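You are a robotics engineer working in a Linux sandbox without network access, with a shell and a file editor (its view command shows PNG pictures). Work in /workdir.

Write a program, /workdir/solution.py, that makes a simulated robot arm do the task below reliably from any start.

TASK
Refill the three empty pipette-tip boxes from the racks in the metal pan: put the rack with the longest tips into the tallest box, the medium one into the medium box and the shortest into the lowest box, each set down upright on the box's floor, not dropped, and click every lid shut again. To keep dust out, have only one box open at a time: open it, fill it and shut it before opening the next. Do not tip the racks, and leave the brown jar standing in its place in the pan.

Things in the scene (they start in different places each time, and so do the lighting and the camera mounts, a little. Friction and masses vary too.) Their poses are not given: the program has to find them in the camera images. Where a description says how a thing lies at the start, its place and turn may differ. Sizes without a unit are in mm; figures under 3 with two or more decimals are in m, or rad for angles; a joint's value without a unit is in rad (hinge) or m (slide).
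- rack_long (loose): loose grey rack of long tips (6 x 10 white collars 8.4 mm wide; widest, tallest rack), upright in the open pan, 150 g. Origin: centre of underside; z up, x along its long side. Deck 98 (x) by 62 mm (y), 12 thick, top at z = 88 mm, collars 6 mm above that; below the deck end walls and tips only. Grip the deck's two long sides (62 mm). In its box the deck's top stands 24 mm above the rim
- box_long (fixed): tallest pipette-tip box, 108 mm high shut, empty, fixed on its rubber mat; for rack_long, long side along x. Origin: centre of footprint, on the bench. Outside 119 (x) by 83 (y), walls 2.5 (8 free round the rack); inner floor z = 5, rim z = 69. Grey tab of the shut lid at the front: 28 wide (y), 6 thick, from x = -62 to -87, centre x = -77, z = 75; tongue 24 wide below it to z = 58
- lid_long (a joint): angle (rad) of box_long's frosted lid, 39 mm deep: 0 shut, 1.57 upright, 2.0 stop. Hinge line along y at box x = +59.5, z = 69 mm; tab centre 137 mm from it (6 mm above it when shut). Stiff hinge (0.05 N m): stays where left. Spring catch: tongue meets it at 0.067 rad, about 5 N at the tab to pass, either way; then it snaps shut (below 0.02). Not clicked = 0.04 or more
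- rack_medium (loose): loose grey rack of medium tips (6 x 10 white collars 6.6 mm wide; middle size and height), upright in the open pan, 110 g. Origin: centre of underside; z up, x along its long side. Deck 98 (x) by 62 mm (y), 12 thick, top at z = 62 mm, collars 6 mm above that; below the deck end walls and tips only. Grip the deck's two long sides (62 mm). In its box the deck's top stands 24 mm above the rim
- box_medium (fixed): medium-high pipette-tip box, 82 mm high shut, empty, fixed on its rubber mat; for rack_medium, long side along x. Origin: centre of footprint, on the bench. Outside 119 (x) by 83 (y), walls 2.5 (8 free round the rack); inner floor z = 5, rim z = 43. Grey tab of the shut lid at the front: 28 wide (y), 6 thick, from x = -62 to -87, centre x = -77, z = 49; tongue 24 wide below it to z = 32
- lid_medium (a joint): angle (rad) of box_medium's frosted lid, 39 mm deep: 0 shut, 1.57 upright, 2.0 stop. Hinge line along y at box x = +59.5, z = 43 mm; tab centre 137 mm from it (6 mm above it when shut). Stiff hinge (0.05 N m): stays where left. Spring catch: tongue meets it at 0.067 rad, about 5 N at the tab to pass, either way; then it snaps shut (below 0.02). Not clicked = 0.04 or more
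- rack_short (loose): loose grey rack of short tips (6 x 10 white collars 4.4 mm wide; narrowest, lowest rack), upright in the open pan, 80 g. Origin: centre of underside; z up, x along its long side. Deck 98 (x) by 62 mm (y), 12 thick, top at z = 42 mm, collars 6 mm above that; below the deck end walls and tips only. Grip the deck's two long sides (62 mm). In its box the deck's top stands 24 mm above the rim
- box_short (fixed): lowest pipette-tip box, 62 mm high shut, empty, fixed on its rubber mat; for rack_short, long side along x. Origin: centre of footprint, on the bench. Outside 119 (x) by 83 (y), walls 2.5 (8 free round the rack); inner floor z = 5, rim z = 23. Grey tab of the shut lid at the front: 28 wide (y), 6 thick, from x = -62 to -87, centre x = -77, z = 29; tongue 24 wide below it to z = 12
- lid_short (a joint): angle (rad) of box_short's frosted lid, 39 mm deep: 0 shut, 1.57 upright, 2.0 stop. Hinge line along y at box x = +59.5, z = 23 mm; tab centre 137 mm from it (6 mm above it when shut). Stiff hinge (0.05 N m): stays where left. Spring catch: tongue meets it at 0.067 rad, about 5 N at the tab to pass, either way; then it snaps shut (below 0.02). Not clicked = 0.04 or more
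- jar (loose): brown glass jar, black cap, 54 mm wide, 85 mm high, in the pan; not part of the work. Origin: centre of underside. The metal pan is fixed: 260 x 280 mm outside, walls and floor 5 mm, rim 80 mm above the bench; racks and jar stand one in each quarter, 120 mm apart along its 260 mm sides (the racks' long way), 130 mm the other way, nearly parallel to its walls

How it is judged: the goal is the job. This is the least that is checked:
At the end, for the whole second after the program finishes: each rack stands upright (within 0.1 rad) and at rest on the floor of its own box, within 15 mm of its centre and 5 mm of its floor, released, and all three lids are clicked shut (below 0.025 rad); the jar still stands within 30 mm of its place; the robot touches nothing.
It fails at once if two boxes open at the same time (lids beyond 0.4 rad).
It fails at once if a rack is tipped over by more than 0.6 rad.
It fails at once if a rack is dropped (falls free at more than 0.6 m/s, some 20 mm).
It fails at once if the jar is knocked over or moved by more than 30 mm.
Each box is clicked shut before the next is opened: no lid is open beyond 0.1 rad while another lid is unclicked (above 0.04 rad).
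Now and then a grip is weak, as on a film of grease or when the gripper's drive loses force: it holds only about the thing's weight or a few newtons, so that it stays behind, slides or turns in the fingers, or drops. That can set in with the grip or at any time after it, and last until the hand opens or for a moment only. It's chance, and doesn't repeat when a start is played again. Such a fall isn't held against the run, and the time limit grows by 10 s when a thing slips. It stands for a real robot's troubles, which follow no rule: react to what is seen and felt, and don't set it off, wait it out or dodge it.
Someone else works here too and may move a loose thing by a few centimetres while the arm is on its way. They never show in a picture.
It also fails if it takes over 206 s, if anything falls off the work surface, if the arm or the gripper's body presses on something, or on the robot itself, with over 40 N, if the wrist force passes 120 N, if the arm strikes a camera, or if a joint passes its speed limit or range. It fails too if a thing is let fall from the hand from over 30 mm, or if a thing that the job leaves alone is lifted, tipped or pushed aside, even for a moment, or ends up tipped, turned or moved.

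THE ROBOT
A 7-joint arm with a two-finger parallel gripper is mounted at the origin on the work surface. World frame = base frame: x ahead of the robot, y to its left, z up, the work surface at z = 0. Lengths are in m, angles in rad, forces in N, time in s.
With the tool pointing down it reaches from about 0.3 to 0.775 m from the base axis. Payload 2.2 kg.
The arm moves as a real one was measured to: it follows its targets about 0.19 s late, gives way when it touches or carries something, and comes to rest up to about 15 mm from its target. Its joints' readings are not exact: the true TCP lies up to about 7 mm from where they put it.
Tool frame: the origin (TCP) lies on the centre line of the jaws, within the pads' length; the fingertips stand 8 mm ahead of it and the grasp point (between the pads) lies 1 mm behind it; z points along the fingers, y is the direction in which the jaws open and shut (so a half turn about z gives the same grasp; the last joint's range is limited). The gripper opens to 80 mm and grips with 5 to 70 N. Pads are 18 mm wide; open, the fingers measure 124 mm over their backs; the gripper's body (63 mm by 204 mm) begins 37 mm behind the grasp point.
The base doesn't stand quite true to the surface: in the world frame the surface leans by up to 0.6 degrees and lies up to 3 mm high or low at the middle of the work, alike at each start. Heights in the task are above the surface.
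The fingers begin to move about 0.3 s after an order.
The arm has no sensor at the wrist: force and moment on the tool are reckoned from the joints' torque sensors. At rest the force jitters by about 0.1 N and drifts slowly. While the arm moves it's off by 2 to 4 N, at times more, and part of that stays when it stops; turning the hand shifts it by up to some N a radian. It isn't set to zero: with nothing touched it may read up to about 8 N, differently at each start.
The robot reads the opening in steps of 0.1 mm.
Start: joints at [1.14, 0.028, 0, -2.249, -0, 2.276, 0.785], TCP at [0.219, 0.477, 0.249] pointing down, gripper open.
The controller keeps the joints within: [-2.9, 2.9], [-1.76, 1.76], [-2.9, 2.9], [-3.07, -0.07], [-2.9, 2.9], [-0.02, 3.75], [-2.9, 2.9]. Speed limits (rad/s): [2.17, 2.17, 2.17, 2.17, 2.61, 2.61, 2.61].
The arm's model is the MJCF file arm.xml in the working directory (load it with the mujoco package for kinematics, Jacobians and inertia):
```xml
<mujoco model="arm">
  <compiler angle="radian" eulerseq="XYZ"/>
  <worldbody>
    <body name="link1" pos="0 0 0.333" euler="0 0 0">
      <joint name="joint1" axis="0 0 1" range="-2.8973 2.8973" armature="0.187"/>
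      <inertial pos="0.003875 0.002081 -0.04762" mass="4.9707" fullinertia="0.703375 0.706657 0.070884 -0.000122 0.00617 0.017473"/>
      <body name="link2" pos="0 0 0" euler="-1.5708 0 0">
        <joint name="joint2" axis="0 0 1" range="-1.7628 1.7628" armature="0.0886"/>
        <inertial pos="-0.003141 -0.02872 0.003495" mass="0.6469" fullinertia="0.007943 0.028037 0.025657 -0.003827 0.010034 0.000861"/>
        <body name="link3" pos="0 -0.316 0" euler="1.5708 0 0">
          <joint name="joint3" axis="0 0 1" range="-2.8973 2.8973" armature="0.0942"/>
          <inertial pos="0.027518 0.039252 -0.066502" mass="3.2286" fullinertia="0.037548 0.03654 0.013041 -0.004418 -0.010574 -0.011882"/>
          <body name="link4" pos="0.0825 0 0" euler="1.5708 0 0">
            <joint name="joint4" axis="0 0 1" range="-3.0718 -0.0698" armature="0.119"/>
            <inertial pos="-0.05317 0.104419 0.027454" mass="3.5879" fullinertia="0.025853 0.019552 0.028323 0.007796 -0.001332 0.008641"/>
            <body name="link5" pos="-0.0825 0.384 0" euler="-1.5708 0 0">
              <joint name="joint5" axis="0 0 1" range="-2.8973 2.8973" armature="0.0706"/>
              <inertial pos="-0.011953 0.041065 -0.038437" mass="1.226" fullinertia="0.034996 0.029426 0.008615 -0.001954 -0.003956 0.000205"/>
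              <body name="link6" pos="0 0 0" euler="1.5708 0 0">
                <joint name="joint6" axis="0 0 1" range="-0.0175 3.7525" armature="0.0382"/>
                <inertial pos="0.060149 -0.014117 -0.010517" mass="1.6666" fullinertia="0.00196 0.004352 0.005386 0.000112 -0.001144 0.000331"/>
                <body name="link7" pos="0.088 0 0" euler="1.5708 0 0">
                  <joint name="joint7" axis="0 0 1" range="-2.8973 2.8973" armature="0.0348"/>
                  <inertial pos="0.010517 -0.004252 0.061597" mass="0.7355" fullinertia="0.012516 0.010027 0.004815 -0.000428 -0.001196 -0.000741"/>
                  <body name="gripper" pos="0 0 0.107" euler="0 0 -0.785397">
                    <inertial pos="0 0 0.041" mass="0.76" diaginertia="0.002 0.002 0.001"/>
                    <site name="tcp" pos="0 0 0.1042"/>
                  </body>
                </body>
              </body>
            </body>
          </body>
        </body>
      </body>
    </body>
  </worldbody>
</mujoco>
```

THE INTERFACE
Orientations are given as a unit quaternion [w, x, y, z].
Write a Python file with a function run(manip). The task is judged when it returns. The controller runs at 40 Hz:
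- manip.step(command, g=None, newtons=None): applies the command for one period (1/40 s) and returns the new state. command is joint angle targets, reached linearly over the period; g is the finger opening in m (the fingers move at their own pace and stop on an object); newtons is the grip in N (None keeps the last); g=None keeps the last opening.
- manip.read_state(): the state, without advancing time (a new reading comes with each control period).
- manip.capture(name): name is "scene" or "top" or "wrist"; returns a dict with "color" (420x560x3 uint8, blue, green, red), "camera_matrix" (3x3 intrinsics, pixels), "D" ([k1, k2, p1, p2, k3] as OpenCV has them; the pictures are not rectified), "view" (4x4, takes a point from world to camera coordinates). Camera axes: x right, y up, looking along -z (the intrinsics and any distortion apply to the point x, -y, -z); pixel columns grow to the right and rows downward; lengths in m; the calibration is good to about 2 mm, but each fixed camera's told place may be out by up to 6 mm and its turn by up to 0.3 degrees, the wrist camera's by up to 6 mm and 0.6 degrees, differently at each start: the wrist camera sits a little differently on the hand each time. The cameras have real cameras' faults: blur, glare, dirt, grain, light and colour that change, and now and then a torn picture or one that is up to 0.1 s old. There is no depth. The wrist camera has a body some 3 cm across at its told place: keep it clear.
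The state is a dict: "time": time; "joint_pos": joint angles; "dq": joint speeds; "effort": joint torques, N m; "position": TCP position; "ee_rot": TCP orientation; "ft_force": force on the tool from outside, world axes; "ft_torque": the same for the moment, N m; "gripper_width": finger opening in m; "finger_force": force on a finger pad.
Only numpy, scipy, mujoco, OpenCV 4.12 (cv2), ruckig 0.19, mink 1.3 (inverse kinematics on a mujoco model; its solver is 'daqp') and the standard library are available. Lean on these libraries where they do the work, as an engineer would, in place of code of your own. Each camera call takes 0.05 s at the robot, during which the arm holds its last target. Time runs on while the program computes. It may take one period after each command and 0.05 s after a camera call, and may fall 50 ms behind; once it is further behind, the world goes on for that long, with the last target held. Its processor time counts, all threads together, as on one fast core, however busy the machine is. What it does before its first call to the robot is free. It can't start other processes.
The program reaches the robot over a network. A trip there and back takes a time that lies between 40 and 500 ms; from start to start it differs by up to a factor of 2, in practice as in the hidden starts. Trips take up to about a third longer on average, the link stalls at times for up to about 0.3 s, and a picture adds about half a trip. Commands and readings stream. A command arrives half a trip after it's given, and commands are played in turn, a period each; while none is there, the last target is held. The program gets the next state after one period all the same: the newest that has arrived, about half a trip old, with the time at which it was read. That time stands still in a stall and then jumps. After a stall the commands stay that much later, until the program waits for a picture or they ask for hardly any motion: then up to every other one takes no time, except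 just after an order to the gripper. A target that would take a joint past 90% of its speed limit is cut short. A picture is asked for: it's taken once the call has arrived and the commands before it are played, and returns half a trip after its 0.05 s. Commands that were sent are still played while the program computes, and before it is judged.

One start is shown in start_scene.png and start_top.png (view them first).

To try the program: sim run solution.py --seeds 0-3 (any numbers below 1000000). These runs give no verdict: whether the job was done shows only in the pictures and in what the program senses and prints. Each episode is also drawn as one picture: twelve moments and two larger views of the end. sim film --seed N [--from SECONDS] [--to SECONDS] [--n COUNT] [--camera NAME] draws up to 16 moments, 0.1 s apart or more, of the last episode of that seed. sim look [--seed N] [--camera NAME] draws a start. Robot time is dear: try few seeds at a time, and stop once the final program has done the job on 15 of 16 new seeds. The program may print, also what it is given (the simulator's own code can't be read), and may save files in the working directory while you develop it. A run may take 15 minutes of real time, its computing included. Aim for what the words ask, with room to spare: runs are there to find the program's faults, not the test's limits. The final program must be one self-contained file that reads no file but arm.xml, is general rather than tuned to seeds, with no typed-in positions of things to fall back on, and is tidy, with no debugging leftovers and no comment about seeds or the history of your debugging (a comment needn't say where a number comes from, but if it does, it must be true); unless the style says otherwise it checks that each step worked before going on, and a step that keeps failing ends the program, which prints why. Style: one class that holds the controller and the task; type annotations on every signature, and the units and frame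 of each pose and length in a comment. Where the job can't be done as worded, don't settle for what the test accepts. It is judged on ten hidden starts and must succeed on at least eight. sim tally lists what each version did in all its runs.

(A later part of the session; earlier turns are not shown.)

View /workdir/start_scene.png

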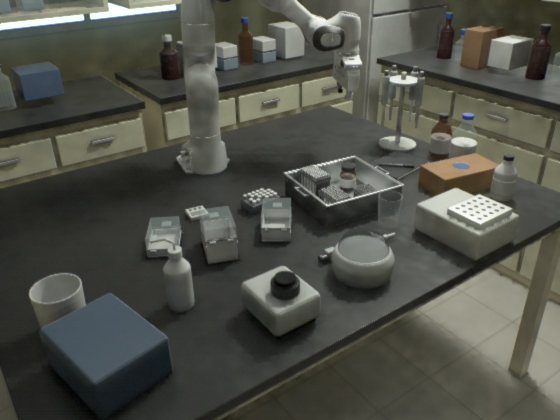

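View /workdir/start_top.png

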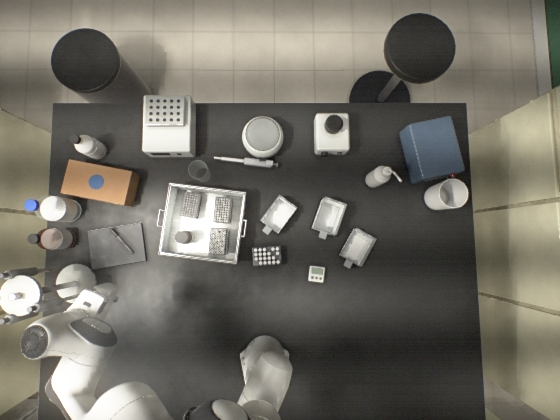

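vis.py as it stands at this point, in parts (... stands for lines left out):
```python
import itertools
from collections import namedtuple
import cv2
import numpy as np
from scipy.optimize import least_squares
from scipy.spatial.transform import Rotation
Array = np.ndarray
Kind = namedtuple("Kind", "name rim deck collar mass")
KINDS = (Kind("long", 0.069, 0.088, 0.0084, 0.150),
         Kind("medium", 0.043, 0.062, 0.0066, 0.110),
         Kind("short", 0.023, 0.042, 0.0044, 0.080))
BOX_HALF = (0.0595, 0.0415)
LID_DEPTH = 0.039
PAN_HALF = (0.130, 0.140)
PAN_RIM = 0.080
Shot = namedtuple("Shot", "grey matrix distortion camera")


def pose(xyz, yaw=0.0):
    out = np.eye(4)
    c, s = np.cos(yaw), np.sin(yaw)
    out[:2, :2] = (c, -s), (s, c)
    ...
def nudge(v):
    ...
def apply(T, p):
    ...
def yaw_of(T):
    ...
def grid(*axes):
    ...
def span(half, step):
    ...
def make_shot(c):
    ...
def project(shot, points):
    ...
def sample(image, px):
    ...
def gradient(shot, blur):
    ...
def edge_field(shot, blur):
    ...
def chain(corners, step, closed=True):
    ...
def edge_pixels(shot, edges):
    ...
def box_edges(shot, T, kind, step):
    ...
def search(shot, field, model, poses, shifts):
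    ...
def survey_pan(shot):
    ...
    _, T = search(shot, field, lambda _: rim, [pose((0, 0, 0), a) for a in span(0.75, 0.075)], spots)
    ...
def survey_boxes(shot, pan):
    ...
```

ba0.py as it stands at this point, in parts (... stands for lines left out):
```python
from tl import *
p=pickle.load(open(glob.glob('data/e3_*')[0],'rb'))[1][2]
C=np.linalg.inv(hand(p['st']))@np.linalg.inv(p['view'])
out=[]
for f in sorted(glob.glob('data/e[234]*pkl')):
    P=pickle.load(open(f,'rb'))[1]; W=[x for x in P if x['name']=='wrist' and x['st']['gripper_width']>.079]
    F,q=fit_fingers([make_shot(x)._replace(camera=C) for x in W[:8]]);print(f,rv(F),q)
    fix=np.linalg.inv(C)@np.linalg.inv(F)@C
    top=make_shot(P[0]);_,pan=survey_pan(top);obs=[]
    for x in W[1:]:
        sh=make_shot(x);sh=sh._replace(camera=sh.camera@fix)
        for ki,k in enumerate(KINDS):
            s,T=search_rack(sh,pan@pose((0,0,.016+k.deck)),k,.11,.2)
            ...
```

```bash
cd /workdir; cat > solution.py <<'E'
"""Refill three pipette-tip boxes from the racks in the pan, one box at a time.

The top camera gives rough places; the wrist camera, calibrated on the fingertips, measures
each thing just before it is handled. Each lid is opened by its tab, the rack is set in, and
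the lid is swung down and pressed until it clicks.

Units are m, rad, N, kg and s; "px" marks pixels. A pose is a 4x4 matrix in the world frame
unless a comment says otherwise. Frames:
  hand  origin midway between the fingertips, z back along the fingers, y along the jaws'
        travel, x away from the wrist camera (so the camera stays clear of an open lid)
  box   origin at the centre of the footprint, x towards the hinge, z up
  pan   origin at the centre of the footprint, x along the 260 mm sides, z up
  rack  origin at the centre of the collars' tops, x along the long side, z up
"""
import itertools
from collections import namedtuple
from typing import Any, Callable, Iterable, Optional, Sequence

import cv2
import mink
import mujoco
import numpy as np
import ruckig
from scipy.optimize import least_squares
from scipy.spatial.transform import Rotation

Array = np.ndarray
# rim: z in the box frame; height: rack's underside to collars' tops; collar: width; mass in kg
Kind = namedtuple("Kind", "name rim height collar mass")
# grey picture, intrinsics (px), distortion, pose of the camera
Shot = namedtuple("Shot", "grey matrix distortion camera")
# upright block: its pose, and in that frame its half sizes in x and y, top z and corner radius
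Block = namedtuple("Block", "pose half top radius", defaults=(0.0,))

# Tallest first, so that no taller rack is left to stand in the hand's way.
KINDS = (Kind("long", 0.069, 0.094, 0.0084, 0.150),
         Kind("medium", 0.043, 0.068, 0.0066, 0.110),
         Kind("short", 0.023, 0.048, 0.0044, 0.080))
FLOOR = 0.005                     # z of the floor in the box and pan frames
BOX_HALF = (0.0595, 0.0415)       # box frame, x and y; the hinge is at x = BOX_HALF[0]
LID_DEPTH = 0.039
LID_REACH = 0.148                 # hinge to the tab's tip
TAB_WIDTH = 0.028
TAB = (-0.078, 0.0, 0.006)        # pinch point of the shut lid: box frame, z from the rim
LID_OPEN, LID_AJAR = 1.7, 0.4     # lid angles: for filling; where pinching gives way to pressing
PAN_HALF = (0.135, 0.145)         # pan frame, x and y, over the rolled rim
PAN_INSIDE = (0.125, 0.135)
PAN_RIM = 0.080
JAR_TOP, CAP_RADIUS = 0.090, 0.0233   # top as z in the pan frame
RACK_HALF = (0.049, 0.031)        # rack frame, x and y of the deck
COLLAR_HEIGHT, COLLAR_PITCH = 0.006, 0.009
LOW_THINGS = 0.047                # world z up to which other things lie in front of the boxes
CARRY_HEIGHT = 0.128              # world z that clears the pan's contents and the shut boxes
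MARGIN = 0.006                    # clearance wanted round the hand
JAWS_OPEN, JAWS_RACK, JAWS_TAB = 0.080, 0.076, 0.048
TRIES = 4

PERIOD = 0.025
TOOL = np.array([[-1, 0, 0, 0], [0, 1, 0, 0], [0, 0, -1, 0.008], [0, 0, 0, 1.0]])  # TCP in the hand frame
# True minus read joint angles, from a bundle adjustment of wrist pictures of the racks.
JOINT_OFFSET = np.array([-7.3, 1.2, -0.1, -1.8, 14.1, -11.0, -19.3]) / 1000
# The arm's springs and friction, fitted to recorded free motion.
JOINT_STIFFNESS = np.array([19.0, 21.0, 35.5, 24.5, 35.0, 25.5, 10.0])     # N m/rad
WRIST_STIFFNESS = np.array([400.0, 400.0, 400.0, 13.2, 13.2, 13.2])        # N/m, N m/rad
WRIST_BEHIND = 0.12                                                        # spring's centre behind the TCP
JOINT_FRICTION = np.array([0.43, 0.35, 0.51, 0.31, 0.82, 0.64, 0.31])      # N m
LOAD_FRICTION = 0.017                                                      # share of the gravity torque
JOINT_BIAS = np.array([-0.09, 0.42, -0.11, -0.65, -0.03, -0.12, -0.03])    # N m
HAND_SAG = 3.66                                                            # N
# Edges of the open +y finger that the wrist camera sees, hand frame.
FINGER_LINES = np.array([[(-7.5, 42.0, 1.1), (-7.5, 54.0, 1.1)], [(-7.6, 50.5, 2.2), (-8.5, 49.9, 16.4)],
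                         [(-7.6, 55.7, 3.1), (-8.5, 55.1, 15.8)], [(-5.8, 49.5, 16.5), (3.0, 49.4, 16.5)],
                         [(-9.0, 57.3, 18.6), (-9.0, 61.7, 26.1)]]) / 1000


# ---------------------------------------------------------------- geometry

def pose(x: float = 0, y: float = 0, z: float = 0, roll: float = 0, pitch: float = 0, yaw: float = 0) -> Array:
    """Pose from a place and turns about the fixed x, y and z axes."""
    out = np.eye(4)
    out[:3, :3] = Rotation.from_euler("xyz", (roll, pitch, yaw)).as_matrix()
    out[:3, 3] = x, y, z
    return out


def coords(frame: Array) -> Array:
    """The six arguments of `pose` that give `frame`."""
    return np.r_[frame[:3, 3], Rotation.from_matrix(frame[:3, :3]).as_euler("xyz")]


def inverse(frame: Array) -> Array:
    return np.linalg.inv(frame)


def apply(frame: Array, points: Array) -> Array:
    """Points given in `frame`, expressed in its parent frame."""
    return np.asarray(points) @ frame[:3, :3].T + frame[:3, 3]


def at_height(frame: Array, z: float) -> Array:
    """`frame` moved straight up or down to world height z."""
    return pose(z=z - frame[2, 3]) @ frame


def span(half: float, step: float) -> Array:
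    count = round(half / step)
    return np.arange(-count, count + 1) * step


def grid(*axes: Sequence[float]) -> Array:
    return np.stack(np.meshgrid(*axes, indexing="ij"), -1).reshape(-1, len(axes))


def chain(corners: Array, step: float, closed: bool = True) -> Array:
    """Edge samples `step` apart along a polyline: pairs of a point and one just ahead of it."""
    corners = np.asarray(corners, float)
    out = []
    for a, b in list(zip(corners, np.roll(corners, -1, 0)))[:None if closed else -1]:
        length = np.linalg.norm(b - a)
        count = max(1, round(length / step))
        points = a + (b - a) * ((np.arange(count) + 0.5) / count)[:, None]
        out.append(np.stack([points, points + (b - a) / length * 1e-3], 1))
    return np.concatenate(out)


def rectangle(half: Sequence[float], z: float, step: float) -> Array:
    return chain([(sx * half[0], sy * half[1], z) for sx, sy in ((1, 1), (-1, 1), (-1, -1), (1, -1))], step)


def circle(radius: float, z: float, count: int) -> Array:
    angle = np.linspace(0, -2 * np.pi, count, endpoint=False)
    return np.c_[radius * np.cos(angle), radius * np.sin(angle), np.full(count, z)]


def profile(length: float, speed: float, accel: float) -> Array:
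    """Share of `length` covered after each period of a jerk-limited move from rest to rest."""
    task, path = ruckig.InputParameter(1), ruckig.Trajectory(1)
    length = max(length, 1e-4)
    task.target_position = [length]
    task.max_velocity, task.max_acceleration, task.max_jerk = [speed], [accel], [8 * accel]
    ruckig.Ruckig(1).calculate(task, path)
    times = np.linspace(0, path.duration, int(path.duration / PERIOD) + 2)[1:]
    return np.array([path.at_time(t)[0][0] for t in times]) / length


COLLARS = grid(np.arange(-4.5, 5), np.arange(-2.5, 3), [0]) * COLLAR_PITCH   # rack frame
NO_COLLARS = np.array([p for p in grid(np.arange(-5.5, 6), np.arange(-3.5, 4), [0])
                       if abs(p[0]) > 5 or abs(p[1]) > 3]) * COLLAR_PITCH    # the places just round them
# Outline of the gripper's body, the wrist and the wrist camera, hand frame.
BODY = np.concatenate([rectangle((0.022, 0.100), 0.046, 0.006)[:, 0], grid([0], span(0.096, 0.006), [0.046]),
                       rectangle((0.028, 0.104), 0.056, 0.008)[:, 0], rectangle((0.0315, 0.104), 0.070, 0.02)[:, 0],
                       circle(0.046, 0.112, 12), circle(0.02, 0.072, 8) + (-0.085, -0.02, 0)])


def best_hand(build: Callable[..., Array], options: Array, cost: Array, opening: float,
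              blocks: Sequence[Block]) -> tuple[float, Array, Array]:
    """The cheapest hand pose `build(*option)`, counting lack of clearance: (cost, pose, option)."""
    finger = np.array([(x, opening / 2 + y, z) for x in (-0.009, 0.009)
                       for y, z in ((0, 0), (0.015, 0), (0.015, 0.016), (0.021, 0.028), (0.022, 0.044))])
    points = np.concatenate([BODY, finger, finger * (1, -1, 1)])
    into = np.array([inverse(b.pose) for b in blocks])
    half = np.array([b.half for b in blocks])[:, None]
    top, radius = np.array([(b.top, b.radius) for b in blocks]).T[..., None]
    best = (np.inf, np.eye(4), options[0])
    for i in np.argsort(cost):
        if cost[i] >= best[0]:
            break
        hand = build(*options[i])
        world = apply(hand, points)
        local = world @ into[:, :3, :3].transpose(0, 2, 1) + into[:, None, :3, 3]
        side = np.abs(local[..., :2]) - half
        beside = np.hypot(*np.maximum(side, 0).T).T + np.minimum(side.max(-1), 0) - radius
        gap = min(np.maximum(beside, local[..., 2] - top).min(), world[:len(BODY), 2].min() - LOW_THINGS)
        total = cost[i] + (max(MARGIN - gap, 0) / 0.0015) ** 2
        if total < best[0]:
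            best = (total, hand, options[i])
    return best


# ---------------------------------------------------------------- vision

def project(shot: Shot, points: Array) -> Array:
    """Where points (in the frame that the camera's pose is given in) fall in the picture, px."""
    local = (points - shot.camera[:3, 3]) @ shot.camera[:3, :3]
    xy = local[..., :2] * (1, -1) / np.maximum(-local[..., 2:], 1e-3)
    r2 = (xy * xy).sum(-1, keepdims=True)
    k1, k2 = shot.distortion[:2]
    return xy * (1 + r2 * (k1 + k2 * r2)) * np.diag(shot.matrix)[:2] + shot.matrix[:2, 2]


def sample(image: Array, px: Array) -> Array:
    """Image values at an (n, m, 2) array of places; zero outside the picture."""
    return cv2.remap(image, px.astype(np.float32), None, cv2.INTER_LINEAR)


def edge_field(shot: Shot, blur: float) -> Array:
    """Brightness gradient, scaled to about 1 at any edge that stands out from the grain; blur in px."""
    smooth = cv2.GaussianBlur(shot.grey, (0, 0), blur)
    dx, dy = (cv2.Sobel(smooth, cv2.CV_32F, *order, scale=0.125) for order in ((1, 0), (0, 1)))
    size = cv2.magnitude(dx, dy)
    return np.dstack([dx, dy]) / (size + 2 * np.median(size[::4, ::4]) + 0.5)[..., None]


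def edge_pixels(shot: Shot, edges: Array) -> tuple[Array, Array]:
    """Places (px) of edge samples, and their normals towards the brighter side."""
    px = project(shot, edges)
    along = px[:, 1] - px[:, 0]
    return px[:, 0], along[:, ::-1] * (1, -1) / np.linalg.norm(along, axis=1, keepdims=True)


def match(shot: Shot, field: Array, edges: Array, shifts: Array, signed: bool = True) -> Array:
    """How well (0 to 1) the edges fit the picture after each of the shifts."""
    normal = edge_pixels(shot, edges)[1].astype(np.float32)
    across = np.einsum("ijk,jk->ij", sample(field, project(shot, edges[:, 0] + shifts[:, None])), normal)
    return ((np.maximum(across, 0) if signed else across) ** 2).mean(1)


def search(shot: Shot, field: Array, model: Callable[[Array], Array], guess: Array, turns: Array,
           shifts: Array) -> tuple[float, Array]:
    """Score and pose of the best match among turns about z and world shifts of the guess."""
    best = (-1.0, guess)
    for turn in turns:
        frame = guess @ pose(yaw=turn)
        score = match(shot, field, apply(frame, model(frame)), shifts)
        if score.max() > best[0]:
            best = (float(score.max()), pose(*shifts[score.argmax()]) @ frame)
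    return best


def robust_fit(misfit: Callable[[Array], Array], start: Array, scale: float) -> Array:
    """Parameters with a unit normal prior that minimise `misfit` (px), ignoring outliers."""
    def residuals(v: Array) -> Array:
        r = misfit(v) / scale
        return np.r_[np.sign(r) * np.sqrt(np.log1p(r * r)), v]

    return least_squares(residuals, start, method="lm", ftol=1e-3, max_nfev=60).x


def snap_edges(shot: Shot, edges: Array, reach: float, signed: bool) -> tuple[Array, Array, Array]:
    """Picture edges within `reach` px of the samples: places (px), normals, and which were found."""
    px, normal = edge_pixels(shot, edges)
    steps = span(reach + 1, 0.5)
    line = px[:, None] + steps[:, None] * normal[:, None]
    smooth = cv2.GaussianBlur(shot.grey, (0, 0), 0.8)
    level = sum(sample(smooth, line + k * normal[:, None, ::-1] * (1, -1)) for k in (-2, 0, 2)) / 3
    slope = level[:, 2:] - level[:, :-2]
    slope = np.maximum(slope, 0) if signed else np.abs(slope)
    peaks = (slope[:, 1:-1] >= slope[:, 2:]) & (slope[:, 1:-1] > slope[:, :-2])
    rows = np.arange(len(px))
    i = (np.sqrt(slope[:, 1:-1]) * peaks * np.exp(-(steps[2:-2] / reach) ** 2)).argmax(1)
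    a, b, c = (slope[rows, i + k] for k in range(3))
    offset = steps[i + 2] + 0.25 * (a - c) / np.minimum(a - 2 * b + c, -1e-6)
    inside = ((px > reach + 2) & (px < np.array(shot.grey.shape[::-1]) - reach - 3)).all(1)
    return px + offset[:, None] * normal, normal, inside & peaks[rows, i] & (b > 1.5)


def fit_edges(shots: Sequence[Shot], edges: Array, guess: Array, sigma: Array,
              signed: bool = True) -> tuple[float, Array]:
    """Share of the edges that fit, and the refined pose; sigma is the doubt in the guess's `coords`."""
    def misfit(v: Array) -> Array:
        points = apply(guess @ pose(*v * sigma), edges[:, 0])
        return np.concatenate([((project(shot, points) - px) * normal).sum(1)[found]
                               for shot, (px, normal, found) in zip(shots, seen)])

    v = np.zeros(6)
    for reach in (5.0, 3.0, 2.0):
        seen = [snap_edges(shot, apply(guess @ pose(*v * sigma), edges), reach, signed) for shot in shots]
        v = robust_fit(misfit, v, reach / 4)
    return float((np.abs(misfit(v)) < 1).sum() / len(edges) / len(shots)), guess @ pose(*v * sigma)


def fit_fingers(shots: Sequence[Shot]) -> tuple[float, Array]:
    """Where the hand frame appears to be, from shots whose camera pose is given in the hand frame."""
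    edges = np.concatenate([chain(line * (1, side, 1), 0.0015, False) for line in FINGER_LINES for side in (1, -1)])
    shifts = grid(*[span(0.008, 0.001)] * 3)
    score = sum(match(shot, edge_field(shot, 1.5), edges, shifts, False) for shot in shots)
    return fit_edges(shots, edges, pose(*shifts[score.argmax()]), np.array([3, 3, 3, 2, 1, 2]) / 1000, False)


def within_reach(points: Array) -> Array:
    distance = np.hypot(points[..., 0], points[..., 1])
    return (distance > 0.33) & (distance < 0.72) & (points[..., 0] > 0.1)


def spot_pan(shot: Shot) -> Array:
    """Rough pose of the pan in a top picture."""
    places = grid(span(0.72, 0.014), span(0.72, 0.014), [0])
    coarse, fine = rectangle(PAN_HALF, PAN_RIM, 0.04), rectangle(PAN_HALF, PAN_RIM, 0.01)
    _, pan = search(shot, edge_field(shot, 1.8), lambda _: coarse, pose(), span(0.75, 0.075),
                    places[within_reach(places)])
    return search(shot, edge_field(shot, 1.0), lambda _: fine, pan, span(0.08, 0.02),
                  grid(span(0.015, 0.003), span(0.015, 0.003), [0]))[1]


def fit_pan(shot: Shot, guess: Array) -> tuple[float, Array]:
    rim = rectangle(PAN_HALF, PAN_RIM, 0.008)
    _, pan = search(shot, edge_field(shot, 1.5), lambda _: rim, guess, span(0.05, 0.0125),
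                    grid(span(0.024, 0.002), span(0.024, 0.002), [0]))
    return fit_edges([shot], rim, pan, np.array([5, 5, 2, 0, 0, 30]) / 1000)


def find_jar(shot: Shot, pan: Array) -> Array:
    """Pose of the jar on the bench, found by its cap: a round edge with a dark, even inside."""
    places = apply(pan, grid(span(0.102, 0.002), span(0.112, 0.002), [JAR_TOP]))
    edge = match(shot, edge_field(shot, 1.2), chain(circle(CAP_RADIUS, 0, 32), 1), places)
    best = np.argsort(-edge)[:300]
    disc = np.r_[circle(0.9 * CAP_RADIUS, 0, 32), circle(0.5 * CAP_RADIUS, 0, 16)]
    inside = sample(np.log(cv2.GaussianBlur(shot.grey, (0, 0), 1) + 20), project(shot, places[best, None] + disc))
    score = edge[best] - 2 * inside.std(1) - 0.3 * inside.mean(1)
    return pose(*places[best[score.argmax()]] - (0, 0, JAR_TOP))


def box_edges(shot: Shot, box: Array, kind: Kind, step: float) -> Array:
    """Edge samples (box frame) of the shut box's outline as the camera sees it, and of its tab."""
    corners = grid((-BOX_HALF[0], BOX_HALF[0]), (-BOX_HALF[1], BOX_HALF[1]), (0.002, kind.rim + LID_DEPTH))
    px = project(shot, apply(box, corners)).astype(np.float32)
    outline = corners[cv2.convexHull(px, clockwise=True, returnPoints=False)[:, 0]]
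    tab = [(x, y * TAB_WIDTH / 2, kind.rim + 0.008) for x, y in ((-0.062, 1), (-0.087, 1), (-0.087, -1), (-0.062, -1))]
    return np.concatenate([chain(outline, step), chain(tab, 0.7 * step, False)])


def spot_boxes(shot: Shot, pan: Array) -> list[Array]:
    """Rough poses of the pale, box-shaped things in a top picture, likeliest first."""
    axis = span(0.85, 0.005)
    places = grid(axis, axis, [0.04]).reshape(len(axis), len(axis), 3)
    flat = np.log(sample(shot.grey, project(shot, places)) + 20)
    pale = cv2.GaussianBlur(flat, (0, 0), 5) - cv2.GaussianBlur(flat, (0, 0), 12)
    outside = (np.abs(apply(inverse(pan), places)[..., :2]) > np.add(PAN_HALF, 0.025)).any(-1)
    peaks = (pale == cv2.dilate(pale, np.ones((11, 11)))) & within_reach(places) & outside
    field, shifts = edge_field(shot, 1.0), grid(span(0.024, 0.004), span(0.024, 0.004), [0])
    found = []
    for x, y, _ in places[peaks][np.argsort(-pale[peaks])][:10]:
        _, box = search(shot, field, lambda b: box_edges(shot, b, KINDS[1], 0.015),
                        pose(x, y, yaw=np.arctan2(y, x)), span(1.2, 0.15), shifts)
        found.append(search(shot, field, lambda b: box_edges(shot, b, KINDS[1], 0.008), box,
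                            span(0.1, 0.05), shifts / 2))
    boxes = []
    for _, box in sorted(found, key=lambda f: -f[0]):
        if all(np.linalg.norm(box[:2, 3] - other[:2, 3]) > 0.07 for other in boxes):
            boxes.append(box)
    return boxes


def fit_box(shot: Shot, guess: Array, kind: Kind, reach: float) -> tuple[float, Array]:
    """Fit of a shut box within `reach` of the guess. A box of another kind fits only off the bench."""
    def model(box: Array) -> Array:
        return box_edges(shot, box, kind, 0.008)

    _, box = search(shot, edge_field(shot, 2.5), model, guess, span(5 * reach, 0.04),
                    grid(span(reach, 0.002), span(reach, 0.002), [0]))
    _, box = search(shot, edge_field(shot, 1.2), model, box, span(0.03, 0.015),
                    grid(span(0.004, 0.001), span(0.004, 0.001), span(0.006, 0.002)))
    share, box = fit_edges([shot], box_edges(shot, box, kind, 0.004), box, np.array([5, 5, 4, 0, 0, 50]) / 1000)
    return share - max(abs(box[2, 3]) - 0.007, 0) / 0.03, box


def collar_map(shot: Shot, rack: Array, kind: Kind, half: Sequence[float], cell: float) -> Array:
    """Likeness (-1 to 1) to a collar of each `cell`-sized spot of the rack frame's xy plane within `half`."""
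    xs, ys = span(half[0], cell), span(half[1], cell)
    px = project(shot, apply(rack, grid(xs, ys, [0]))).reshape(len(xs), len(ys), 2)
    flat = sample(shot.grey, px)
    size = 2 * round(COLLAR_PITCH / 2 / cell) + 1
    fine = (np.arange(4 * size) - 2 * size + 0.5) * cell / 4
    radius = np.hypot(fine, fine[:, None])
    ring = ((radius < kind.collar / 2) & (radius > kind.collar / 4)).astype(np.float32)
    pixel = np.linalg.norm(rack[:3, 3] - shot.camera[:3, 3]) / shot.matrix[0, 0]
    ring = cv2.resize(cv2.GaussianBlur(ring, (0, 0), 3.6 * pixel / cell), (size, size), interpolation=cv2.INTER_AREA)
    ring -= ring.mean()
    variance = np.maximum(cv2.blur(flat * flat, ring.shape) - cv2.blur(flat, ring.shape) ** 2, 0)
    likeness = cv2.filter2D(flat, -1, ring) / (np.linalg.norm(ring) * size * np.sqrt(variance + 16))
    visible = ((px > 0) & (px < np.array(shot.grey.shape[::-1]) - 1)).all(-1).astype(np.uint8)
    return likeness * cv2.erode(visible, np.ones(ring.shape))


def search_rack(shot: Shot, guess: Array, kind: Kind, reach: float, turn: float) -> tuple[float, Array]:
    """Score and pose of the best 6 x 10 pattern of collars within `reach` and `turn` of the guess."""
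    cell = 0.001
    likeness = np.maximum(collar_map(shot, guess, kind, (reach + 0.062,) * 2, cell), 0) ** 2
    likeness = cv2.GaussianBlur(likeness, (0, 0), 0.7).astype(np.float32)
    count = round(reach / cell)

    def total(points: Array) -> Array:
        corners = np.rint(points[:, :2] / cell).astype(int) + len(likeness) // 2 - count
        return sum(likeness[i:i + 2 * count + 1, j:j + 2 * count + 1] for i, j in corners)

    best = (-1.0, guess)
    for yaw in span(turn, 0.04):
        turned = pose(yaw=yaw)
        score = (total(apply(turned, COLLARS)) - 0.5 * total(apply(turned, NO_COLLARS))) / len(COLLARS)
        _, peak, _, (j, i) = cv2.minMaxLoc(score)
        if peak > best[0]:
            best = (peak, guess @ pose((i - count) * cell, (j - count) * cell, yaw=yaw))
    return best


def fit_rack(shot: Shot, guess: Array, kind: Kind) -> tuple[int, Array]:
    """Number of collars that fit, and the rack's pose refined on them."""
    def misfit(v: Array) -> Array:
        return (project(shot, apply(guess @ pose(*v * sigma), COLLARS[found])) - px).ravel()

    cell, half = COLLAR_PITCH / 20, np.array([5.5, 3.5]) * COLLAR_PITCH
    sigma, v = np.array([5, 5, 10, 50, 50, 50]) / 1000, np.zeros(6)
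    centres = np.rint((COLLARS[:, :2] + half) / cell).astype(int)
    for reach in (7, 4, 3):
        rack = guess @ pose(*v * sigma)
        like = collar_map(shot, rack, kind, half, cell)
        near = centres[:, None] + grid(*[np.arange(-reach, reach + 1)] * 2)
        i, j = near[np.arange(len(near)), like[near[..., 0], near[..., 1]].argmax(1)].T
        found = like[i, j] > 0.45
        if found.sum() < 8:
            return 0, guess
        fine = [np.clip(0.5 * (a - c) / np.minimum(a - 2 * like[i, j] + c, -1e-3), -0.5, 0.5)
                for a, c in ((like[i - 1, j], like[i + 1, j]), (like[i, j - 1], like[i, j + 1]))]
        points = np.c_[np.c_[i + fine[0], j + fine[1]] * cell - half, np.zeros(len(i))]
        px = project(shot, apply(rack, points[found]))
        v = robust_fit(misfit, v, reach / 6)
    return int((np.abs(misfit(v)).reshape(-1, 2).max(1) < 1.5).sum()), guess @ pose(*v * sigma)


def find_rack(shot: Shot, guesses: Iterable[Array], kind: Kind, reach: float, turn: float) -> tuple[int, Array]:
    """Number of collars seen and pose of the rack near one of the guesses."""
    _, rack = max((search_rack(shot, guess, kind, reach, turn) for guess in guesses), key=lambda f: f[0])
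    count, rack = fit_rack(shot, rack, kind)
    for _ in range(2):
        # The pattern also fits when it is a row out; that shows once scale and tilt are right.
        _, shifted = search_rack(shot, rack, kind, 2.2 * COLLAR_PITCH, 0)
        if np.linalg.norm(shifted[:3, 3] - rack[:3, 3]) < COLLAR_PITCH / 3:
            break
        count, rack = fit_rack(shot, shifted, kind)
    return count, rack


# ---------------------------------------------------------------- controller and task

class Refiller:
    """Drives the arm and carries out the task. A step that keeps failing raises RuntimeError."""

    def __init__(self, manip: Any) -> None:
        self.manip = manip
        self.model = mujoco.MjModel.from_xml_path("arm.xml")
        self.data = mujoco.MjData(self.model)
        self.ik = mink.Configuration(self.model)
        self.reach = mink.FrameTask("tcp", "site", position_cost=1.0, orientation_cost=0.5)
        self.elbow = mink.PostureTask(self.model, cost=[0, 0, 0.005, 0, 0, 0, 0])
        self.elbow.set_target(np.zeros(7))
        self.limits = [mink.ConfigurationLimit(self.model, min_distance_from_limits=0.08)]
        self.state = manip.read_state()
        self.ik.update(self.state["joint_pos"] + JOINT_OFFSET)
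        self.aim = coords(self.hand())   # hand pose last asked for, as `coords`
        self.rate = np.zeros(7)          # joint speeds last asked for
        self.heading = np.zeros(7)       # which way (-1 to 1) each joint last went
        self.drag = np.zeros(7)          # the same, smoothed: share of the friction fed forward
        self.trim = np.zeros(7)          # measured correction of the joint targets
        self.push = 0.0                  # downward force to exert; negative bears a load
        self.order = (None, None)        # opening and force for the gripper, not yet sent
        self.lag = 0.45                  # time from a command to the reading of its effect
        self.mount = np.eye(4)           # true wrist camera in the frame of the told one
        self.pan = np.eye(4)
        self.jar = np.eye(4)
        self.boxes: dict[Kind, Array] = {}
        self.racks: dict[Kind, Array] = {}   # racks that are not yet in their boxes

    # ------------------------------------------------------------ arm

    def kinematics(self, joints: Array) -> Array:
        """Hand pose at the joint angles."""
        self.data.qpos[:] = joints
        mujoco.mj_forward(self.model, self.data)
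        tcp = np.eye(4)
        tcp[:3, :3], tcp[:3, 3] = self.data.site_xmat[0].reshape(3, 3), self.data.site_xpos[0]
        return tcp @ inverse(TOOL)

    def hand(self) -> Array:
        """Measured hand pose."""
        return self.kinematics(self.state["joint_pos"] + JOINT_OFFSET)

    def send(self, aim: Array) -> None:
        """One period towards the hand pose `aim` (`coords`), leading the springs by the torque they must give."""
        before = self.ik.q
        self.reach.set_target(mink.SE3.from_matrix(pose(*aim) @ TOOL))
        for _ in range(2):
            step = mink.solve_ik(self.ik, [self.reach, self.elbow], 1.0, "daqp", 1e-4, limits=self.limits)
            self.ik.integrate_inplace(step, 1.0)
        joints = self.ik.q
        rate = (joints - before) / PERIOD
        self.heading = np.clip(self.heading + (joints - before) / 0.0007, -1, 1)
        self.drag += np.clip(self.heading - self.drag, -0.4, 0.4)

        self.kinematics(joints)
        tip, wrist, inertial = np.zeros((3, 7)), np.zeros((6, 7)), np.zeros(7)
        centre = self.data.site_xpos[0] - WRIST_BEHIND * self.data.site_xmat[0, 2::3]
        mujoco.mj_jacSite(self.model, self.data, tip, None, 0)
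        mujoco.mj_jac(self.model, self.data, wrist[:3], wrist[3:], centre, self.model.nbody - 1)
        mujoco.mj_mulM(self.model, self.data, inertial, np.clip((rate - self.rate) / PERIOD, -5, 5))
        friction = JOINT_FRICTION + LOAD_FRICTION * np.abs(self.data.qfrc_bias)
        torque = inertial + friction * self.drag + JOINT_BIAS + tip[2] * (HAND_SAG - self.push)
        lead = np.linalg.solve(np.diag(JOINT_STIFFNESS) + wrist.T * WRIST_STIFFNESS @ wrist, torque)
        target = np.clip(joints + lead + self.trim - JOINT_OFFSET, *self.model.jnt_range.T)
        self.state = self.manip.step(target, *self.order)
        self.aim, self.rate, self.order = aim, rate, (None, None)

    def follow(self, path: Sequence[Array], stop: Optional[Callable[[], bool]] = None) -> bool:
        """Play a path of hand poses (`coords`); brake and return False as soon as `stop` says so."""
        for aim in path:
            if stop and stop():
                step = aim - self.aim
                for share in np.linspace(1, 0, 7):
                    self.send(self.aim + share * step)
                return False
            self.trim *= 1 - min(np.abs(aim - self.aim).max() / 0.15, 1)
            self.send(aim)
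        return True

    def move(self, *goals: Array, speed: float = 0.4, stop: Optional[Callable[[], bool]] = None) -> bool:
        """Move the hand in straight lines through the poses, rounding the corners."""
        corners = [self.aim] + [coords(goal) for goal in goals]
        steps = np.zeros((0, 6))
        for leg in np.diff(corners, axis=0):
            length = max(np.linalg.norm(leg[:3]), 0.33 * np.abs(leg[3:]).max())
            part = np.diff(profile(length, speed, 0.9), prepend=0)[:, None] * leg
            overlap = min(10, len(steps) // 2, len(part) // 2)
            part[:overlap] += steps[len(steps) - overlap:]
            steps = np.r_[steps[:len(steps) - overlap], part]
        return self.follow(self.aim + steps.cumsum(0), stop)

    def travel(self, goal: Array, height: float) -> None:
        """Go to a hand pose by way of world height `height` or more."""
        start = pose(*self.aim)
        self.move(at_height(start, max(height, start[2, 3])), at_height(goal, max(height, goal[2, 3])), goal)

    def rest(self) -> None:
        """Hold until the commands so far have been played and the arm is still."""
        start = self.state["time"]
        while self.state["time"] < start + (self.lag if np.abs(self.state["dq"]).max() < 0.02 else 1.5):
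            self.send(self.aim)

    def miss(self) -> Array:
        """Measured minus wanted place of the fingertips, world axes."""
        return self.hand()[:3, 3] - self.aim[:3]

    def settle(self, tolerance: float = 0.0015) -> bool:
        """Come to rest at the aim. False if the hand is held off it."""
        self.rest()
        for _ in range(2):
            if not tolerance < np.linalg.norm(self.miss()) < 0.007:
                break
            error = self.ik.q - JOINT_OFFSET - self.state["joint_pos"]
            # A joint that went too far needs only its friction fed forward the other way.
            past = error * self.heading < -0.0007
            self.heading[past] = np.sign(error[past])
            self.trim += np.where(past, 0, error)
            self.rest()
        return bool(np.linalg.norm(self.miss()) < 0.004)

    def lean(self, push: float) -> None:
        """Ramp the downward force to `push`."""
        for self.push in np.linspace(self.push, push, 2 + int(abs(push - self.push))):
            self.send(self.aim)

    def force_over(self, newtons: float) -> Callable[[], bool]:
        """A test for the force on the hand having changed by `newtons` from what it is now."""
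        zero = np.array(self.state["ft_force"])
        return lambda: bool(np.linalg.norm(self.state["ft_force"] - zero) > newtons)

    def jaws(self, opening: float, newtons: Optional[float] = None) -> None:
        """Order the fingers to an opening with the next command, without waiting."""
        self.order = (opening, newtons)

    def holds(self, width: float) -> bool:
        return abs(self.state["gripper_width"] - width) < 0.003

    def wait_for(self, done: Callable[[], bool], seconds: float) -> bool:
        start = self.state["time"]
        while not done() and self.state["time"] < start + seconds:
            self.send(self.aim)
        return done()

    def grip(self, width: float, newtons: float) -> bool:
        """Close the fingers; True if they press on something `width` wide."""
        self.jaws(0.0, newtons)
        self.wait_for(lambda: (self.holds(width) and self.state["finger_force"] > 0.6 * newtons)
                      or self.state["gripper_width"] < width - 0.005, self.lag + 1.0)
        return self.holds(width)

    def release(self, opening: float) -> None:
        self.jaws(opening)
        if not self.wait_for(lambda: self.state["gripper_width"] > opening - 0.005, 3.0):
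            raise RuntimeError("the fingers do not open")

    def capture(self, name: str) -> Shot:
        """A picture with the camera's pose as told, the wrist camera's corrected for the joint offsets."""
        picture = self.manip.capture(name)
        self.state = self.manip.read_state()
        camera = inverse(picture["view"])
        if name == "wrist":
            camera = self.hand() @ inverse(self.kinematics(self.state["joint_pos"])) @ camera @ self.mount
        grey = cv2.cvtColor(picture["color"], cv2.COLOR_BGR2GRAY).astype(np.float32)
        return Shot(grey, np.asarray(picture["camera_matrix"]), np.asarray(picture["D"]), camera)

    def look(self) -> Shot:
        self.rest()
        return self.capture("wrist")

    # ------------------------------------------------------------ survey

    def pan_view(self) -> Array:
        """Hand pose from which the wrist camera sees the whole pan."""
        return self.pan @ pose(-0.015, 0.02, 0.26)

    def survey(self) -> None:
        """Calibrate the wrist camera and find the pan and the boxes."""
        start = self.state["time"]
        top = self.capture("top")
        self.pan = spot_pan(top)
        candidates = spot_boxes(top, self.pan)
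        first = sorted(candidates[:3], key=lambda box: np.linalg.norm(box[:2, 3] - self.pan[:2, 3]))
        shots, own = [], []
        for view in [self.pan_view()] + [box @ pose(-0.01, 0.015, 0.21) for box in first]:
            self.move(view)
            shots.append(self.look())
            own.append(shots[-1]._replace(camera=inverse(self.hand()) @ shots[-1].camera))
        share, fingers = fit_fingers(own)
        if share < 0.35:
            raise RuntimeError("the fingertips are not to be seen in the wrist pictures")
        self.mount = inverse(own[0].camera) @ inverse(fingers) @ own[0].camera
        shots = [shot._replace(camera=shot.camera @ self.mount) for shot in shots]
        self.survey_boxes(list(zip(first, shots[1:])), first + candidates[3:6])
        if not self.survey_pan(shots[0]):
            raise RuntimeError("the pan is not to be found")

    def survey_boxes(self, seen: list[tuple[Array, Shot]], spare: list[Array]) -> None:
        """Tell the boxes apart in the shots of their rough poses; look at spare poses if need be."""
        fits = []
        while True:
            fits += [(guess, [fit_box(shot, guess, kind, 0.024) for kind in KINDS]) for guess, shot in seen]
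            choices = [[fit[i] for i, (_, fit) in enumerate(trio)] for trio in itertools.permutations(fits, 3)
                       if len({id(guess) for guess, _ in trio}) == 3]
            best = max(choices, key=lambda choice: sum(share for share, _ in choice), default=[(0, None)])
            if min(share for share, _ in best) > 0.5:
                self.boxes = {kind: box for kind, (_, box) in zip(KINDS, best)}
                return
            if not spare:
                raise RuntimeError("the three boxes are not to be found")
            guess = spare.pop(0)
            self.move(guess @ pose(-0.03, -0.02, 0.24))
            seen = [(guess, self.look())]

    def survey_pan(self, shot: Shot) -> bool:
        """Find the pan and the jar in a shot from `pan_view`."""
        share, pan = fit_pan(shot, self.pan)
        if share > 0.4:
            self.pan = pan
        self.jar = find_jar(shot, self.pan)
        return share > 0.4

    def blocks(self, opened: Optional[Kind] = None, without: Optional[Kind] = None) -> list[Block]:
        """What the hand must keep clear of, with one box `opened` and one rack left out."""
        out = [Block(self.jar, (0, 0), JAR_TOP, CAP_RADIUS + 0.003)]
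        for side in (1, -1):
            (x, y), wall = np.add(PAN_HALF, PAN_INSIDE) / 2, (PAN_HALF[0] - PAN_INSIDE[0]) / 2
            out += [Block(self.pan @ pose(x=side * x), (wall, PAN_HALF[1]), PAN_RIM),
                    Block(self.pan @ pose(y=side * y), (PAN_HALF[0], wall), PAN_RIM),
                    Block(self.pan @ pose(y=side * 0.153), (0.034, 0.010), 0.073)]   # handle
        out += [Block(box, BOX_HALF, kind.rim + (0 if kind == opened else LID_DEPTH))
                for kind, box in self.boxes.items()]
        if opened:
            out.append(Block(self.boxes[opened] @ pose(x=0.092), (0.03, BOX_HALF[1]), opened.rim + LID_REACH))
        return out + [Block(rack, RACK_HALF, 0.0) for kind, rack in self.racks.items() if kind != without]

    # ------------------------------------------------------------ lids

    def on_lid(self, kind: Kind, point: Sequence[float], angle: float) -> Array:
        """Pose, with the box's axes, that a point of the shut lid (box frame, z from the rim) has at a lid angle."""
        hinge = np.array([BOX_HALF[0], 0, 0])
        return self.boxes[kind] @ pose(*hinge + (0, 0, kind.rim) + apply(pose(pitch=angle), point - hinge))

    def swing(self, kind: Kind, point: Sequence[float], hold: Array, angles: tuple[float, float], speed: float,
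              stop: Optional[Callable[[], bool]] = None) -> bool:
        """Follow a point of the lid from one angle to another; `hold` is the hand's pose in `on_lid`'s frame."""
        start, end = angles
        shares = profile(abs(end - start) * LID_REACH, speed, 0.4)
        return self.follow([coords(self.on_lid(kind, point, start + s * (end - start)) @ hold) for s in shares], stop)

    def lid_angle(self, kind: Kind, hold: Array) -> float:
        """Angle of the lid if its tab is in the fingers."""
        x, _, z = (inverse(self.boxes[kind]) @ self.hand() @ inverse(hold))[:3, 3]
        return float(np.arctan2(z - kind.rim, BOX_HALF[0] - x) - np.arctan2(TAB[2], BOX_HALF[0] - TAB[0]))

    def measure_box(self, kind: Kind) -> None:
        """Refine the shut box's pose from close above it."""
        for attempt in range(TRIES):
            view = pose(-0.012, 0.015 - 0.015 * attempt, kind.rim + LID_DEPTH + 0.085 + 0.015 * attempt)
            self.travel(self.boxes[kind] @ view, CARRY_HEIGHT)
            share, box = fit_box(self.look(), self.boxes[kind], kind, 0.008)
            if share > 0.5:
                self.boxes[kind] = box
                return
        raise RuntimeError(f"the {kind.name} box is not to be seen shut")

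    def tab_hold(self, kind: Kind, angle: float) -> Array:
        """Hand pose (in `on_lid`'s frame) for pinching the tab, leaning away from what stands near."""
        def hold(roll: float, pitch: float, yaw: float, depth: float) -> Array:
            return pose(0, 0, 0, roll, pitch, yaw) @ pose(z=-depth - abs(np.sin(roll)) * TAB_WIDTH / 2)

        options = grid(span(0.36, 0.03), (0, -0.12, -0.24), span(0.2, 0.1), (0.006, 0.004, 0.002))
        cost = (((options - (0, 0, 0, 0.006)) / (0.1, 0.15, 0.1, 0.0025)) ** 2).sum(1)
        tab = self.on_lid(kind, TAB, angle)
        return hold(*best_hand(lambda *option: tab @ hold(*option), options, cost, JAWS_TAB, self.blocks())[2])

    def pinch_tab(self, kind: Kind, angle: float, hold: Array) -> bool:
        """Come down on the tab of the lid, which stands at `angle`, and pinch it."""
        hand = self.on_lid(kind, TAB, angle) @ hold
        self.jaws(JAWS_TAB)
        self.travel(pose(z=0.03) @ hand, hand[2, 3] + 0.045)
        self.wait_for(lambda: self.holds(JAWS_TAB), 1.5)
        if self.move(hand, speed=0.07, stop=self.force_over(14)) and self.settle() and self.grip(TAB_WIDTH, 18):
            return True
        self.leave_tab()
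        return False

    def leave_tab(self) -> None:
        self.release(JAWS_TAB)
        self.move(pose(z=0.04) @ pose(*self.aim))

    def swing_tab(self, kind: Kind, angle: float, goal: float) -> Optional[float]:
        """Swing the lid from `angle` towards `goal` by its tab. The angle reached; None if the tab was missed."""
        def lost() -> bool:
            if self.holds(TAB_WIDTH):
                reached.append(self.lid_angle(kind, hold))
            return not self.holds(TAB_WIDTH)

        hold, reached = self.tab_hold(kind, angle), [angle]
        if not self.pinch_tab(kind, angle, hold):
            return None
        if self.swing(kind, TAB, hold, (angle, goal), 0.14, lost):
            self.rest()
        slipped = lost()
        self.leave_tab()
        # The fingers close a moment after the tab has left them.
        return reached[max(len(reached) - 6, 0) if slipped else -1]

    def press_lid(self, kind: Kind, angle: float) -> bool:
        """Push the lid down from `angle` with the shut fingertips. True if it ends up clicked."""
        def hold(y: float, roll: float) -> Array:
            return pose(0, y, abs(np.sin(roll)) * 0.012, roll)

        point = (-0.040, 0.0, LID_DEPTH)
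        options = grid(span(0.024, 0.012), span(0.16, 0.04))
        cost = ((options / (0.02, 0.05)) ** 2).sum(1)
        shut = self.on_lid(kind, point, 0)
        others = [block for block in self.blocks() if block.pose is not self.boxes[kind]]
        tips = hold(*best_hand(lambda *option: shut @ hold(*option), options, cost, 0.0, others)[2])
        self.jaws(0.0, 20)
        start = self.on_lid(kind, point, angle + 0.15) @ tips
        self.travel(start, start[2, 3] + 0.015)
        self.wait_for(lambda: self.holds(0.0), 1.5)
        self.swing(kind, point, tips, (angle + 0.15, 0.0), 0.1)
        self.lean(14)
        self.rest()
        proud = self.miss()[2]   # the catch holds an unclicked lid 4 to 7 mm higher here
        self.lean(0)
        self.move(pose(z=0.03) @ pose(*self.aim))
        return bool(proud < 0.003)

    def open_lid(self, kind: Kind) -> float:
        """Open the lid and return its angle."""
        angle = 0.0
        for _ in range(TRIES):
            if angle == 0:
                self.measure_box(kind)
            reached = self.swing_tab(kind, angle, LID_OPEN)
            if reached is not None and reached > LID_OPEN - 0.08:
                return reached
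            print(f"{kind.name}: the tab was missed or slipped, trying again")
            if reached is not None and reached > LID_AJAR:
                angle = reached
            else:
                self.press_lid(kind, max(angle, 0.2))
                angle = 0.0
        raise RuntimeError(f"the {kind.name} box's lid does not open")

    def shut_lid(self, kind: Kind, angle: float) -> None:
        """Swing the lid down from `angle` and click it."""
        for _ in range(TRIES):
            if angle > LID_AJAR + 0.2:
                reached = self.swing_tab(kind, angle, LID_AJAR)
                angle = angle if reached is None else reached
            if angle <= LID_AJAR + 0.2:
                if self.press_lid(kind, angle):
                    return
                angle = 0.1
            print(f"{kind.name}: the lid is not shut yet, trying again")
        raise RuntimeError(f"the {kind.name} box's lid does not click shut")

    # ------------------------------------------------------------ racks

    def over_lid(self, kind: Kind) -> float:
        """World height at which the fingertips pass over the open lid."""
        return kind.rim + LID_REACH + 0.02

    def find_in_pan(self, kind: Kind) -> None:
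        """Find the jar and the racks that are still in the pan."""
        self.jaws(JAWS_RACK)
        for attempt in range(TRIES):
            self.travel(self.pan_view() @ pose(0.02 * attempt, -0.02 * attempt), self.over_lid(kind))
            shot = self.look()
            self.jar = find_jar(shot, self.pan)
            self.racks = {}
            for other in KINDS[KINDS.index(kind):]:
                standing = self.pan @ pose(z=FLOOR + other.height)
                count, rack = find_rack(shot, [standing], other, 0.11, 0.6)
                if count >= 36 and abs(rack[2, 3] - standing[2, 3]) < 0.009:
                    self.racks[other] = rack
            if kind in self.racks:
                return
        raise RuntimeError(f"the {kind.name} rack is not to be found in the pan")

    def measure_rack(self, kind: Kind) -> bool:
        """Refine the rack's pose from close above it, following it if it has been moved."""
        for _ in range(TRIES):
            x, y, z, _, _, yaw = coords(self.racks[kind])
            self.move(pose(x, y, max(z + 0.05, CARRY_HEIGHT - 0.01), yaw=yaw))
            count, rack = find_rack(self.look(), [self.racks[kind]], kind, 0.05, 0.4)
            if count < 30:
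                return False
            moved = np.linalg.norm(rack[:2, 3] - (x, y))
            self.racks[kind] = rack
            if moved < 0.008 and count >= 45:
                return True
        return False

    def seat(self, kind: Kind, held: Array) -> tuple[float, Array, Array]:
        """`best_hand` for setting down the rack, whose pose in the hand frame is `held`.

        The rack goes in level and centred unless a taller neighbour is in the hand's way.
        """
        def hand(x: float, y: float, roll: float) -> Array:
            at_rim = pose(x, y, kind.rim + abs(np.sin(roll)) * RACK_HALF[1], roll)
            return self.boxes[kind] @ at_rim @ pose(z=FLOOR + kind.height - kind.rim) @ inverse(held)

        options = grid((0,), span(0.004, 0.002), span(0.26, 0.02))
        options = options[np.abs(options[:, 1] + options[:, 2] * (kind.rim - FLOOR)) < 0.0045]
        cost = ((options / (1, 0.003, 0.04)) ** 2).sum(1)
        return best_hand(hand, options, cost, JAWS_RACK, self.blocks(kind, kind))

    def plan_grip(self, kind: Kind) -> Array:
        """Hand pose on the rack's deck that leaves room both where the rack stands and in its box."""
        rack, blocks = self.racks[kind], self.blocks(kind, kind)
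        options = grid(span(0.003, 0.003), span(0.03, 0.03), span(0.1, 0.1))
        cost = ((options / (0.002, 0.03, 0.06)) ** 2).sum(1)
        holds = grid(span(0.03, 0.01), (0.014, 0.011, 0.008, 0.0065))   # x and depth below the deck's top
        hold_cost = (((holds - (0, 0.014)) / (0.015, 0.004)) ** 2).sum(1)
        best = (np.inf, rack)
        for i in np.argsort(hold_cost):
            if hold_cost[i] >= best[0]:
                break
            hold = pose(holds[i, 0], 0, -COLLAR_HEIGHT - holds[i, 1])
            pick, hand, _ = best_hand(lambda y, roll, yaw: rack @ hold @ pose(0, y, 0, roll, 0, yaw),
                                      options, cost, JAWS_RACK, blocks)
            if hold_cost[i] + pick < best[0]:
                best = min(best, (hold_cost[i] + pick + self.seat(kind, inverse(hold))[0], hand), key=lambda b: b[0])
        return best[1]

    def pick(self, kind: Kind) -> Optional[Array]:
        """Grip the rack. Its pose in the hand frame, or None if that failed."""
        self.jaws(JAWS_RACK)
        if not self.measure_rack(kind):
            return None
        above, hand = pose(*self.aim), self.plan_grip(kind)
        self.wait_for(lambda: self.holds(JAWS_RACK), 1.5)
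        if (self.move(at_height(hand, above[2, 3] - 0.005), hand, speed=0.08, stop=self.force_over(12))
                and self.settle() and self.grip(2 * RACK_HALF[1], 40)):
            x, _, z = (inverse(self.hand()) @ self.racks[kind])[:3, 3]
            return pose(x, 0, z)
        self.release(JAWS_RACK)
        self.move(at_height(pose(*self.aim), above[2, 3]), speed=0.15)
        return None

    def carry(self, kind: Kind, held: Array) -> bool:
        """Take the gripped rack to its box and set it down. False if it was lost or did not go in."""
        def lost() -> bool:
            return not self.holds(2 * RACK_HALF[1])

        def entry(seat: Array) -> Array:
            return pose(z=kind.rim - FLOOR + 0.015) @ seat

        box, start, seat = self.boxes[kind], pose(*self.aim), self.seat(kind, held)[1]
        height = CARRY_HEIGHT + kind.height - held[2, 3]
        front = box @ pose(x=-0.025) @ inverse(box) @ seat
        self.push = -9.81 * kind.mass
        if not self.move(at_height(start, height), at_height(front, height), entry(seat), speed=0.35, stop=lost):
            return False
        shot = self.look()
        count, rack = find_rack(shot, [self.hand() @ held], kind, 0.008, 0.04)
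        if lost():
            return False
        if count >= 12:
            held = inverse(self.hand()) @ rack
            seat = self.seat(kind, held)[1]
        jammed = self.force_over(10)
        if not (self.move(entry(seat), pose(z=0.004) @ seat, speed=0.08, stop=lambda: lost() or jammed())
                and self.move(seat, speed=0.025, stop=lost)):
            return False
        self.lean(3)
        self.rest()
        return True

    def let_go(self, kind: Kind) -> None:
        """Open the fingers where they are and lift them clear of the rack."""
        self.jaws(JAWS_RACK)
        self.lean(0)
        self.release(JAWS_RACK)

    def seated(self, kind: Kind) -> bool:
        """Look whether the rack stands on the floor of its box."""
        wanted = self.boxes[kind] @ pose(z=FLOOR + kind.height)
        view = wanted @ pose(-0.01, 0, 0.055)
        self.move(at_height(pose(*self.aim), view[2, 3] - 0.02), view, speed=0.25)
        count, rack = find_rack(self.look(), [wanted], kind, 0.02, 0.16)
        x, y, z, roll, pitch, _ = coords(inverse(wanted) @ rack)
        return count >= 30 and np.hypot(x, y) < 0.013 and abs(z) < 0.005 and np.hypot(roll, pitch) < 0.07

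    def fill(self, kind: Kind) -> None:
        """Move the rack from the pan into its open box."""
        for _ in range(TRIES):
            self.find_in_pan(kind)
            held = self.pick(kind)
            if held is None:
                print(f"{kind.name}: the rack was not gripped, trying again")
                continue
            arrived = self.carry(kind, held)
            self.let_go(kind)
            if arrived and self.seated(kind):
                del self.racks[kind]
                return
            print(f"{kind.name}: the rack is not in its box, trying again")
        raise RuntimeError(f"the {kind.name} rack does not get into its box")

    def refill(self) -> None:
        self.survey()
        for kind in KINDS:
            angle = self.open_lid(kind)
            self.fill(kind)
            self.shut_lid(kind, angle)
            print(f"{kind.name}: box filled and shut at {self.state['time']:.0f} s")
        self.move(pose(z=0.04) @ pose(*self.aim))
        self.rest()


def run(manip: Any) -> None:
    cv2.setNumThreads(1)
    try:
        Refiller(manip).refill()
    except RuntimeError as reason:
        print(f"Stopped: {reason}.")
E
cat > dev_tail.py <<'E'

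# ---- development tracing
import pickle, os, time as _time, traceback
np.set_printoptions(precision=1,suppress=True,linewidth=170)
_T={'t':0,'d':0,'r':None,'ev':[]}
def _f(x):
    if isinstance(x,Kind): return x.name
    if isinstance(x,Shot): return 'shot'
    if isinstance(x,np.ndarray) and x.shape==(4,4): return str(coords(x)*1e3)
    if isinstance(x,np.ndarray): return str(x*1e3) if x.size<8 else '..'
    if isinstance(x,(tuple,list)): return '('+' '.join(_f(y) for y in x)+')'
    if isinstance(x,(float,np.floating)): return f'{x:.3f}'
    return str(x)
def _say(s):
    r=_T['r']; _T['ev'].append(f"{r.state['time']:6.1f} {s}")
def _wrap(fn,name,extra=None):
    def w(*a,**k):
        c=_time.process_time(); out=fn(*a,**k)
        ks=[x.name for x in a if isinstance(x,Kind)]
        _say(f"{name} {' '.join(ks)} -> {_f(out)} {extra(a,out) if extra else ''} cpu {_time.process_time()-c:.2f}")
        return out
    return w
for _n in ('fit_fingers','fit_pan','find_jar','fit_box','find_rack','spot_pan','spot_boxes'): globals()[_n]=_wrap(globals()[_n],_n)
for _n in 'settle grip tab_hold swing_tab press_lid plan_grip pick carry seated find_in_pan lean survey'.split()+[n for n in ('recover','find_lost','put_back','measure_held') if hasattr(Refiller,n)]:
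    setattr(Refiller,_n,_wrap(getattr(Refiller,_n),_n,lambda a,o:f"miss {a[0].miss()*1e3} w {a[0].state['gripper_width']*1e3:.1f} ff {a[0].state['finger_force']:.0f}"))
class _Proxy:
    def __init__(s,m): s.m=m; s.log=[]; s.pics=[]
    def read_state(s): return s.m.read_state()
    def step(s,q,g=None,n=None):
        st=s.m.step(q,g,n); r=_T['r']; s.log.append((np.array(q),st,r.aim.copy(),r.push,g)); return st
    def capture(s,n):
        c=s.m.capture(n); s.pics.append(dict(c,name=n,st=s.m.read_state(),mount=_T['r'].mount.copy())); return c
def run(manip):
    cv2.setNumThreads(1)
    p=_Proxy(manip); r=_T['r']=Refiller(p)
    import builtins
    globals()['print']=lambda *a:(_say('PRINT '+' '.join(map(str,a))),builtins.print(*a))
    try: r.refill()
    except RuntimeError as e: print('Stopped:',e)
    except Exception: print(traceback.format_exc())
    finally:
        tag=f"{int(abs(p.pics[0]['view'][0,3])*1e6)}"
        builtins.print('tag',tag)
        open(f'runs/{tag}.txt','w').write('\n'.join(_T['ev'])+'\n')
        pickle.dump((p.log,p.pics,{k.name:v for k,v in r.boxes.items()},r.pan),open(f'runs/{tag}.pkl','wb'))
E
mkdir -p runs; cat > go.sh <<'E'
cat solution.py dev_tail.py > dev.py; sim run dev.py --seeds $1
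E
time sh go.sh 2; cat runs/*.txt
```

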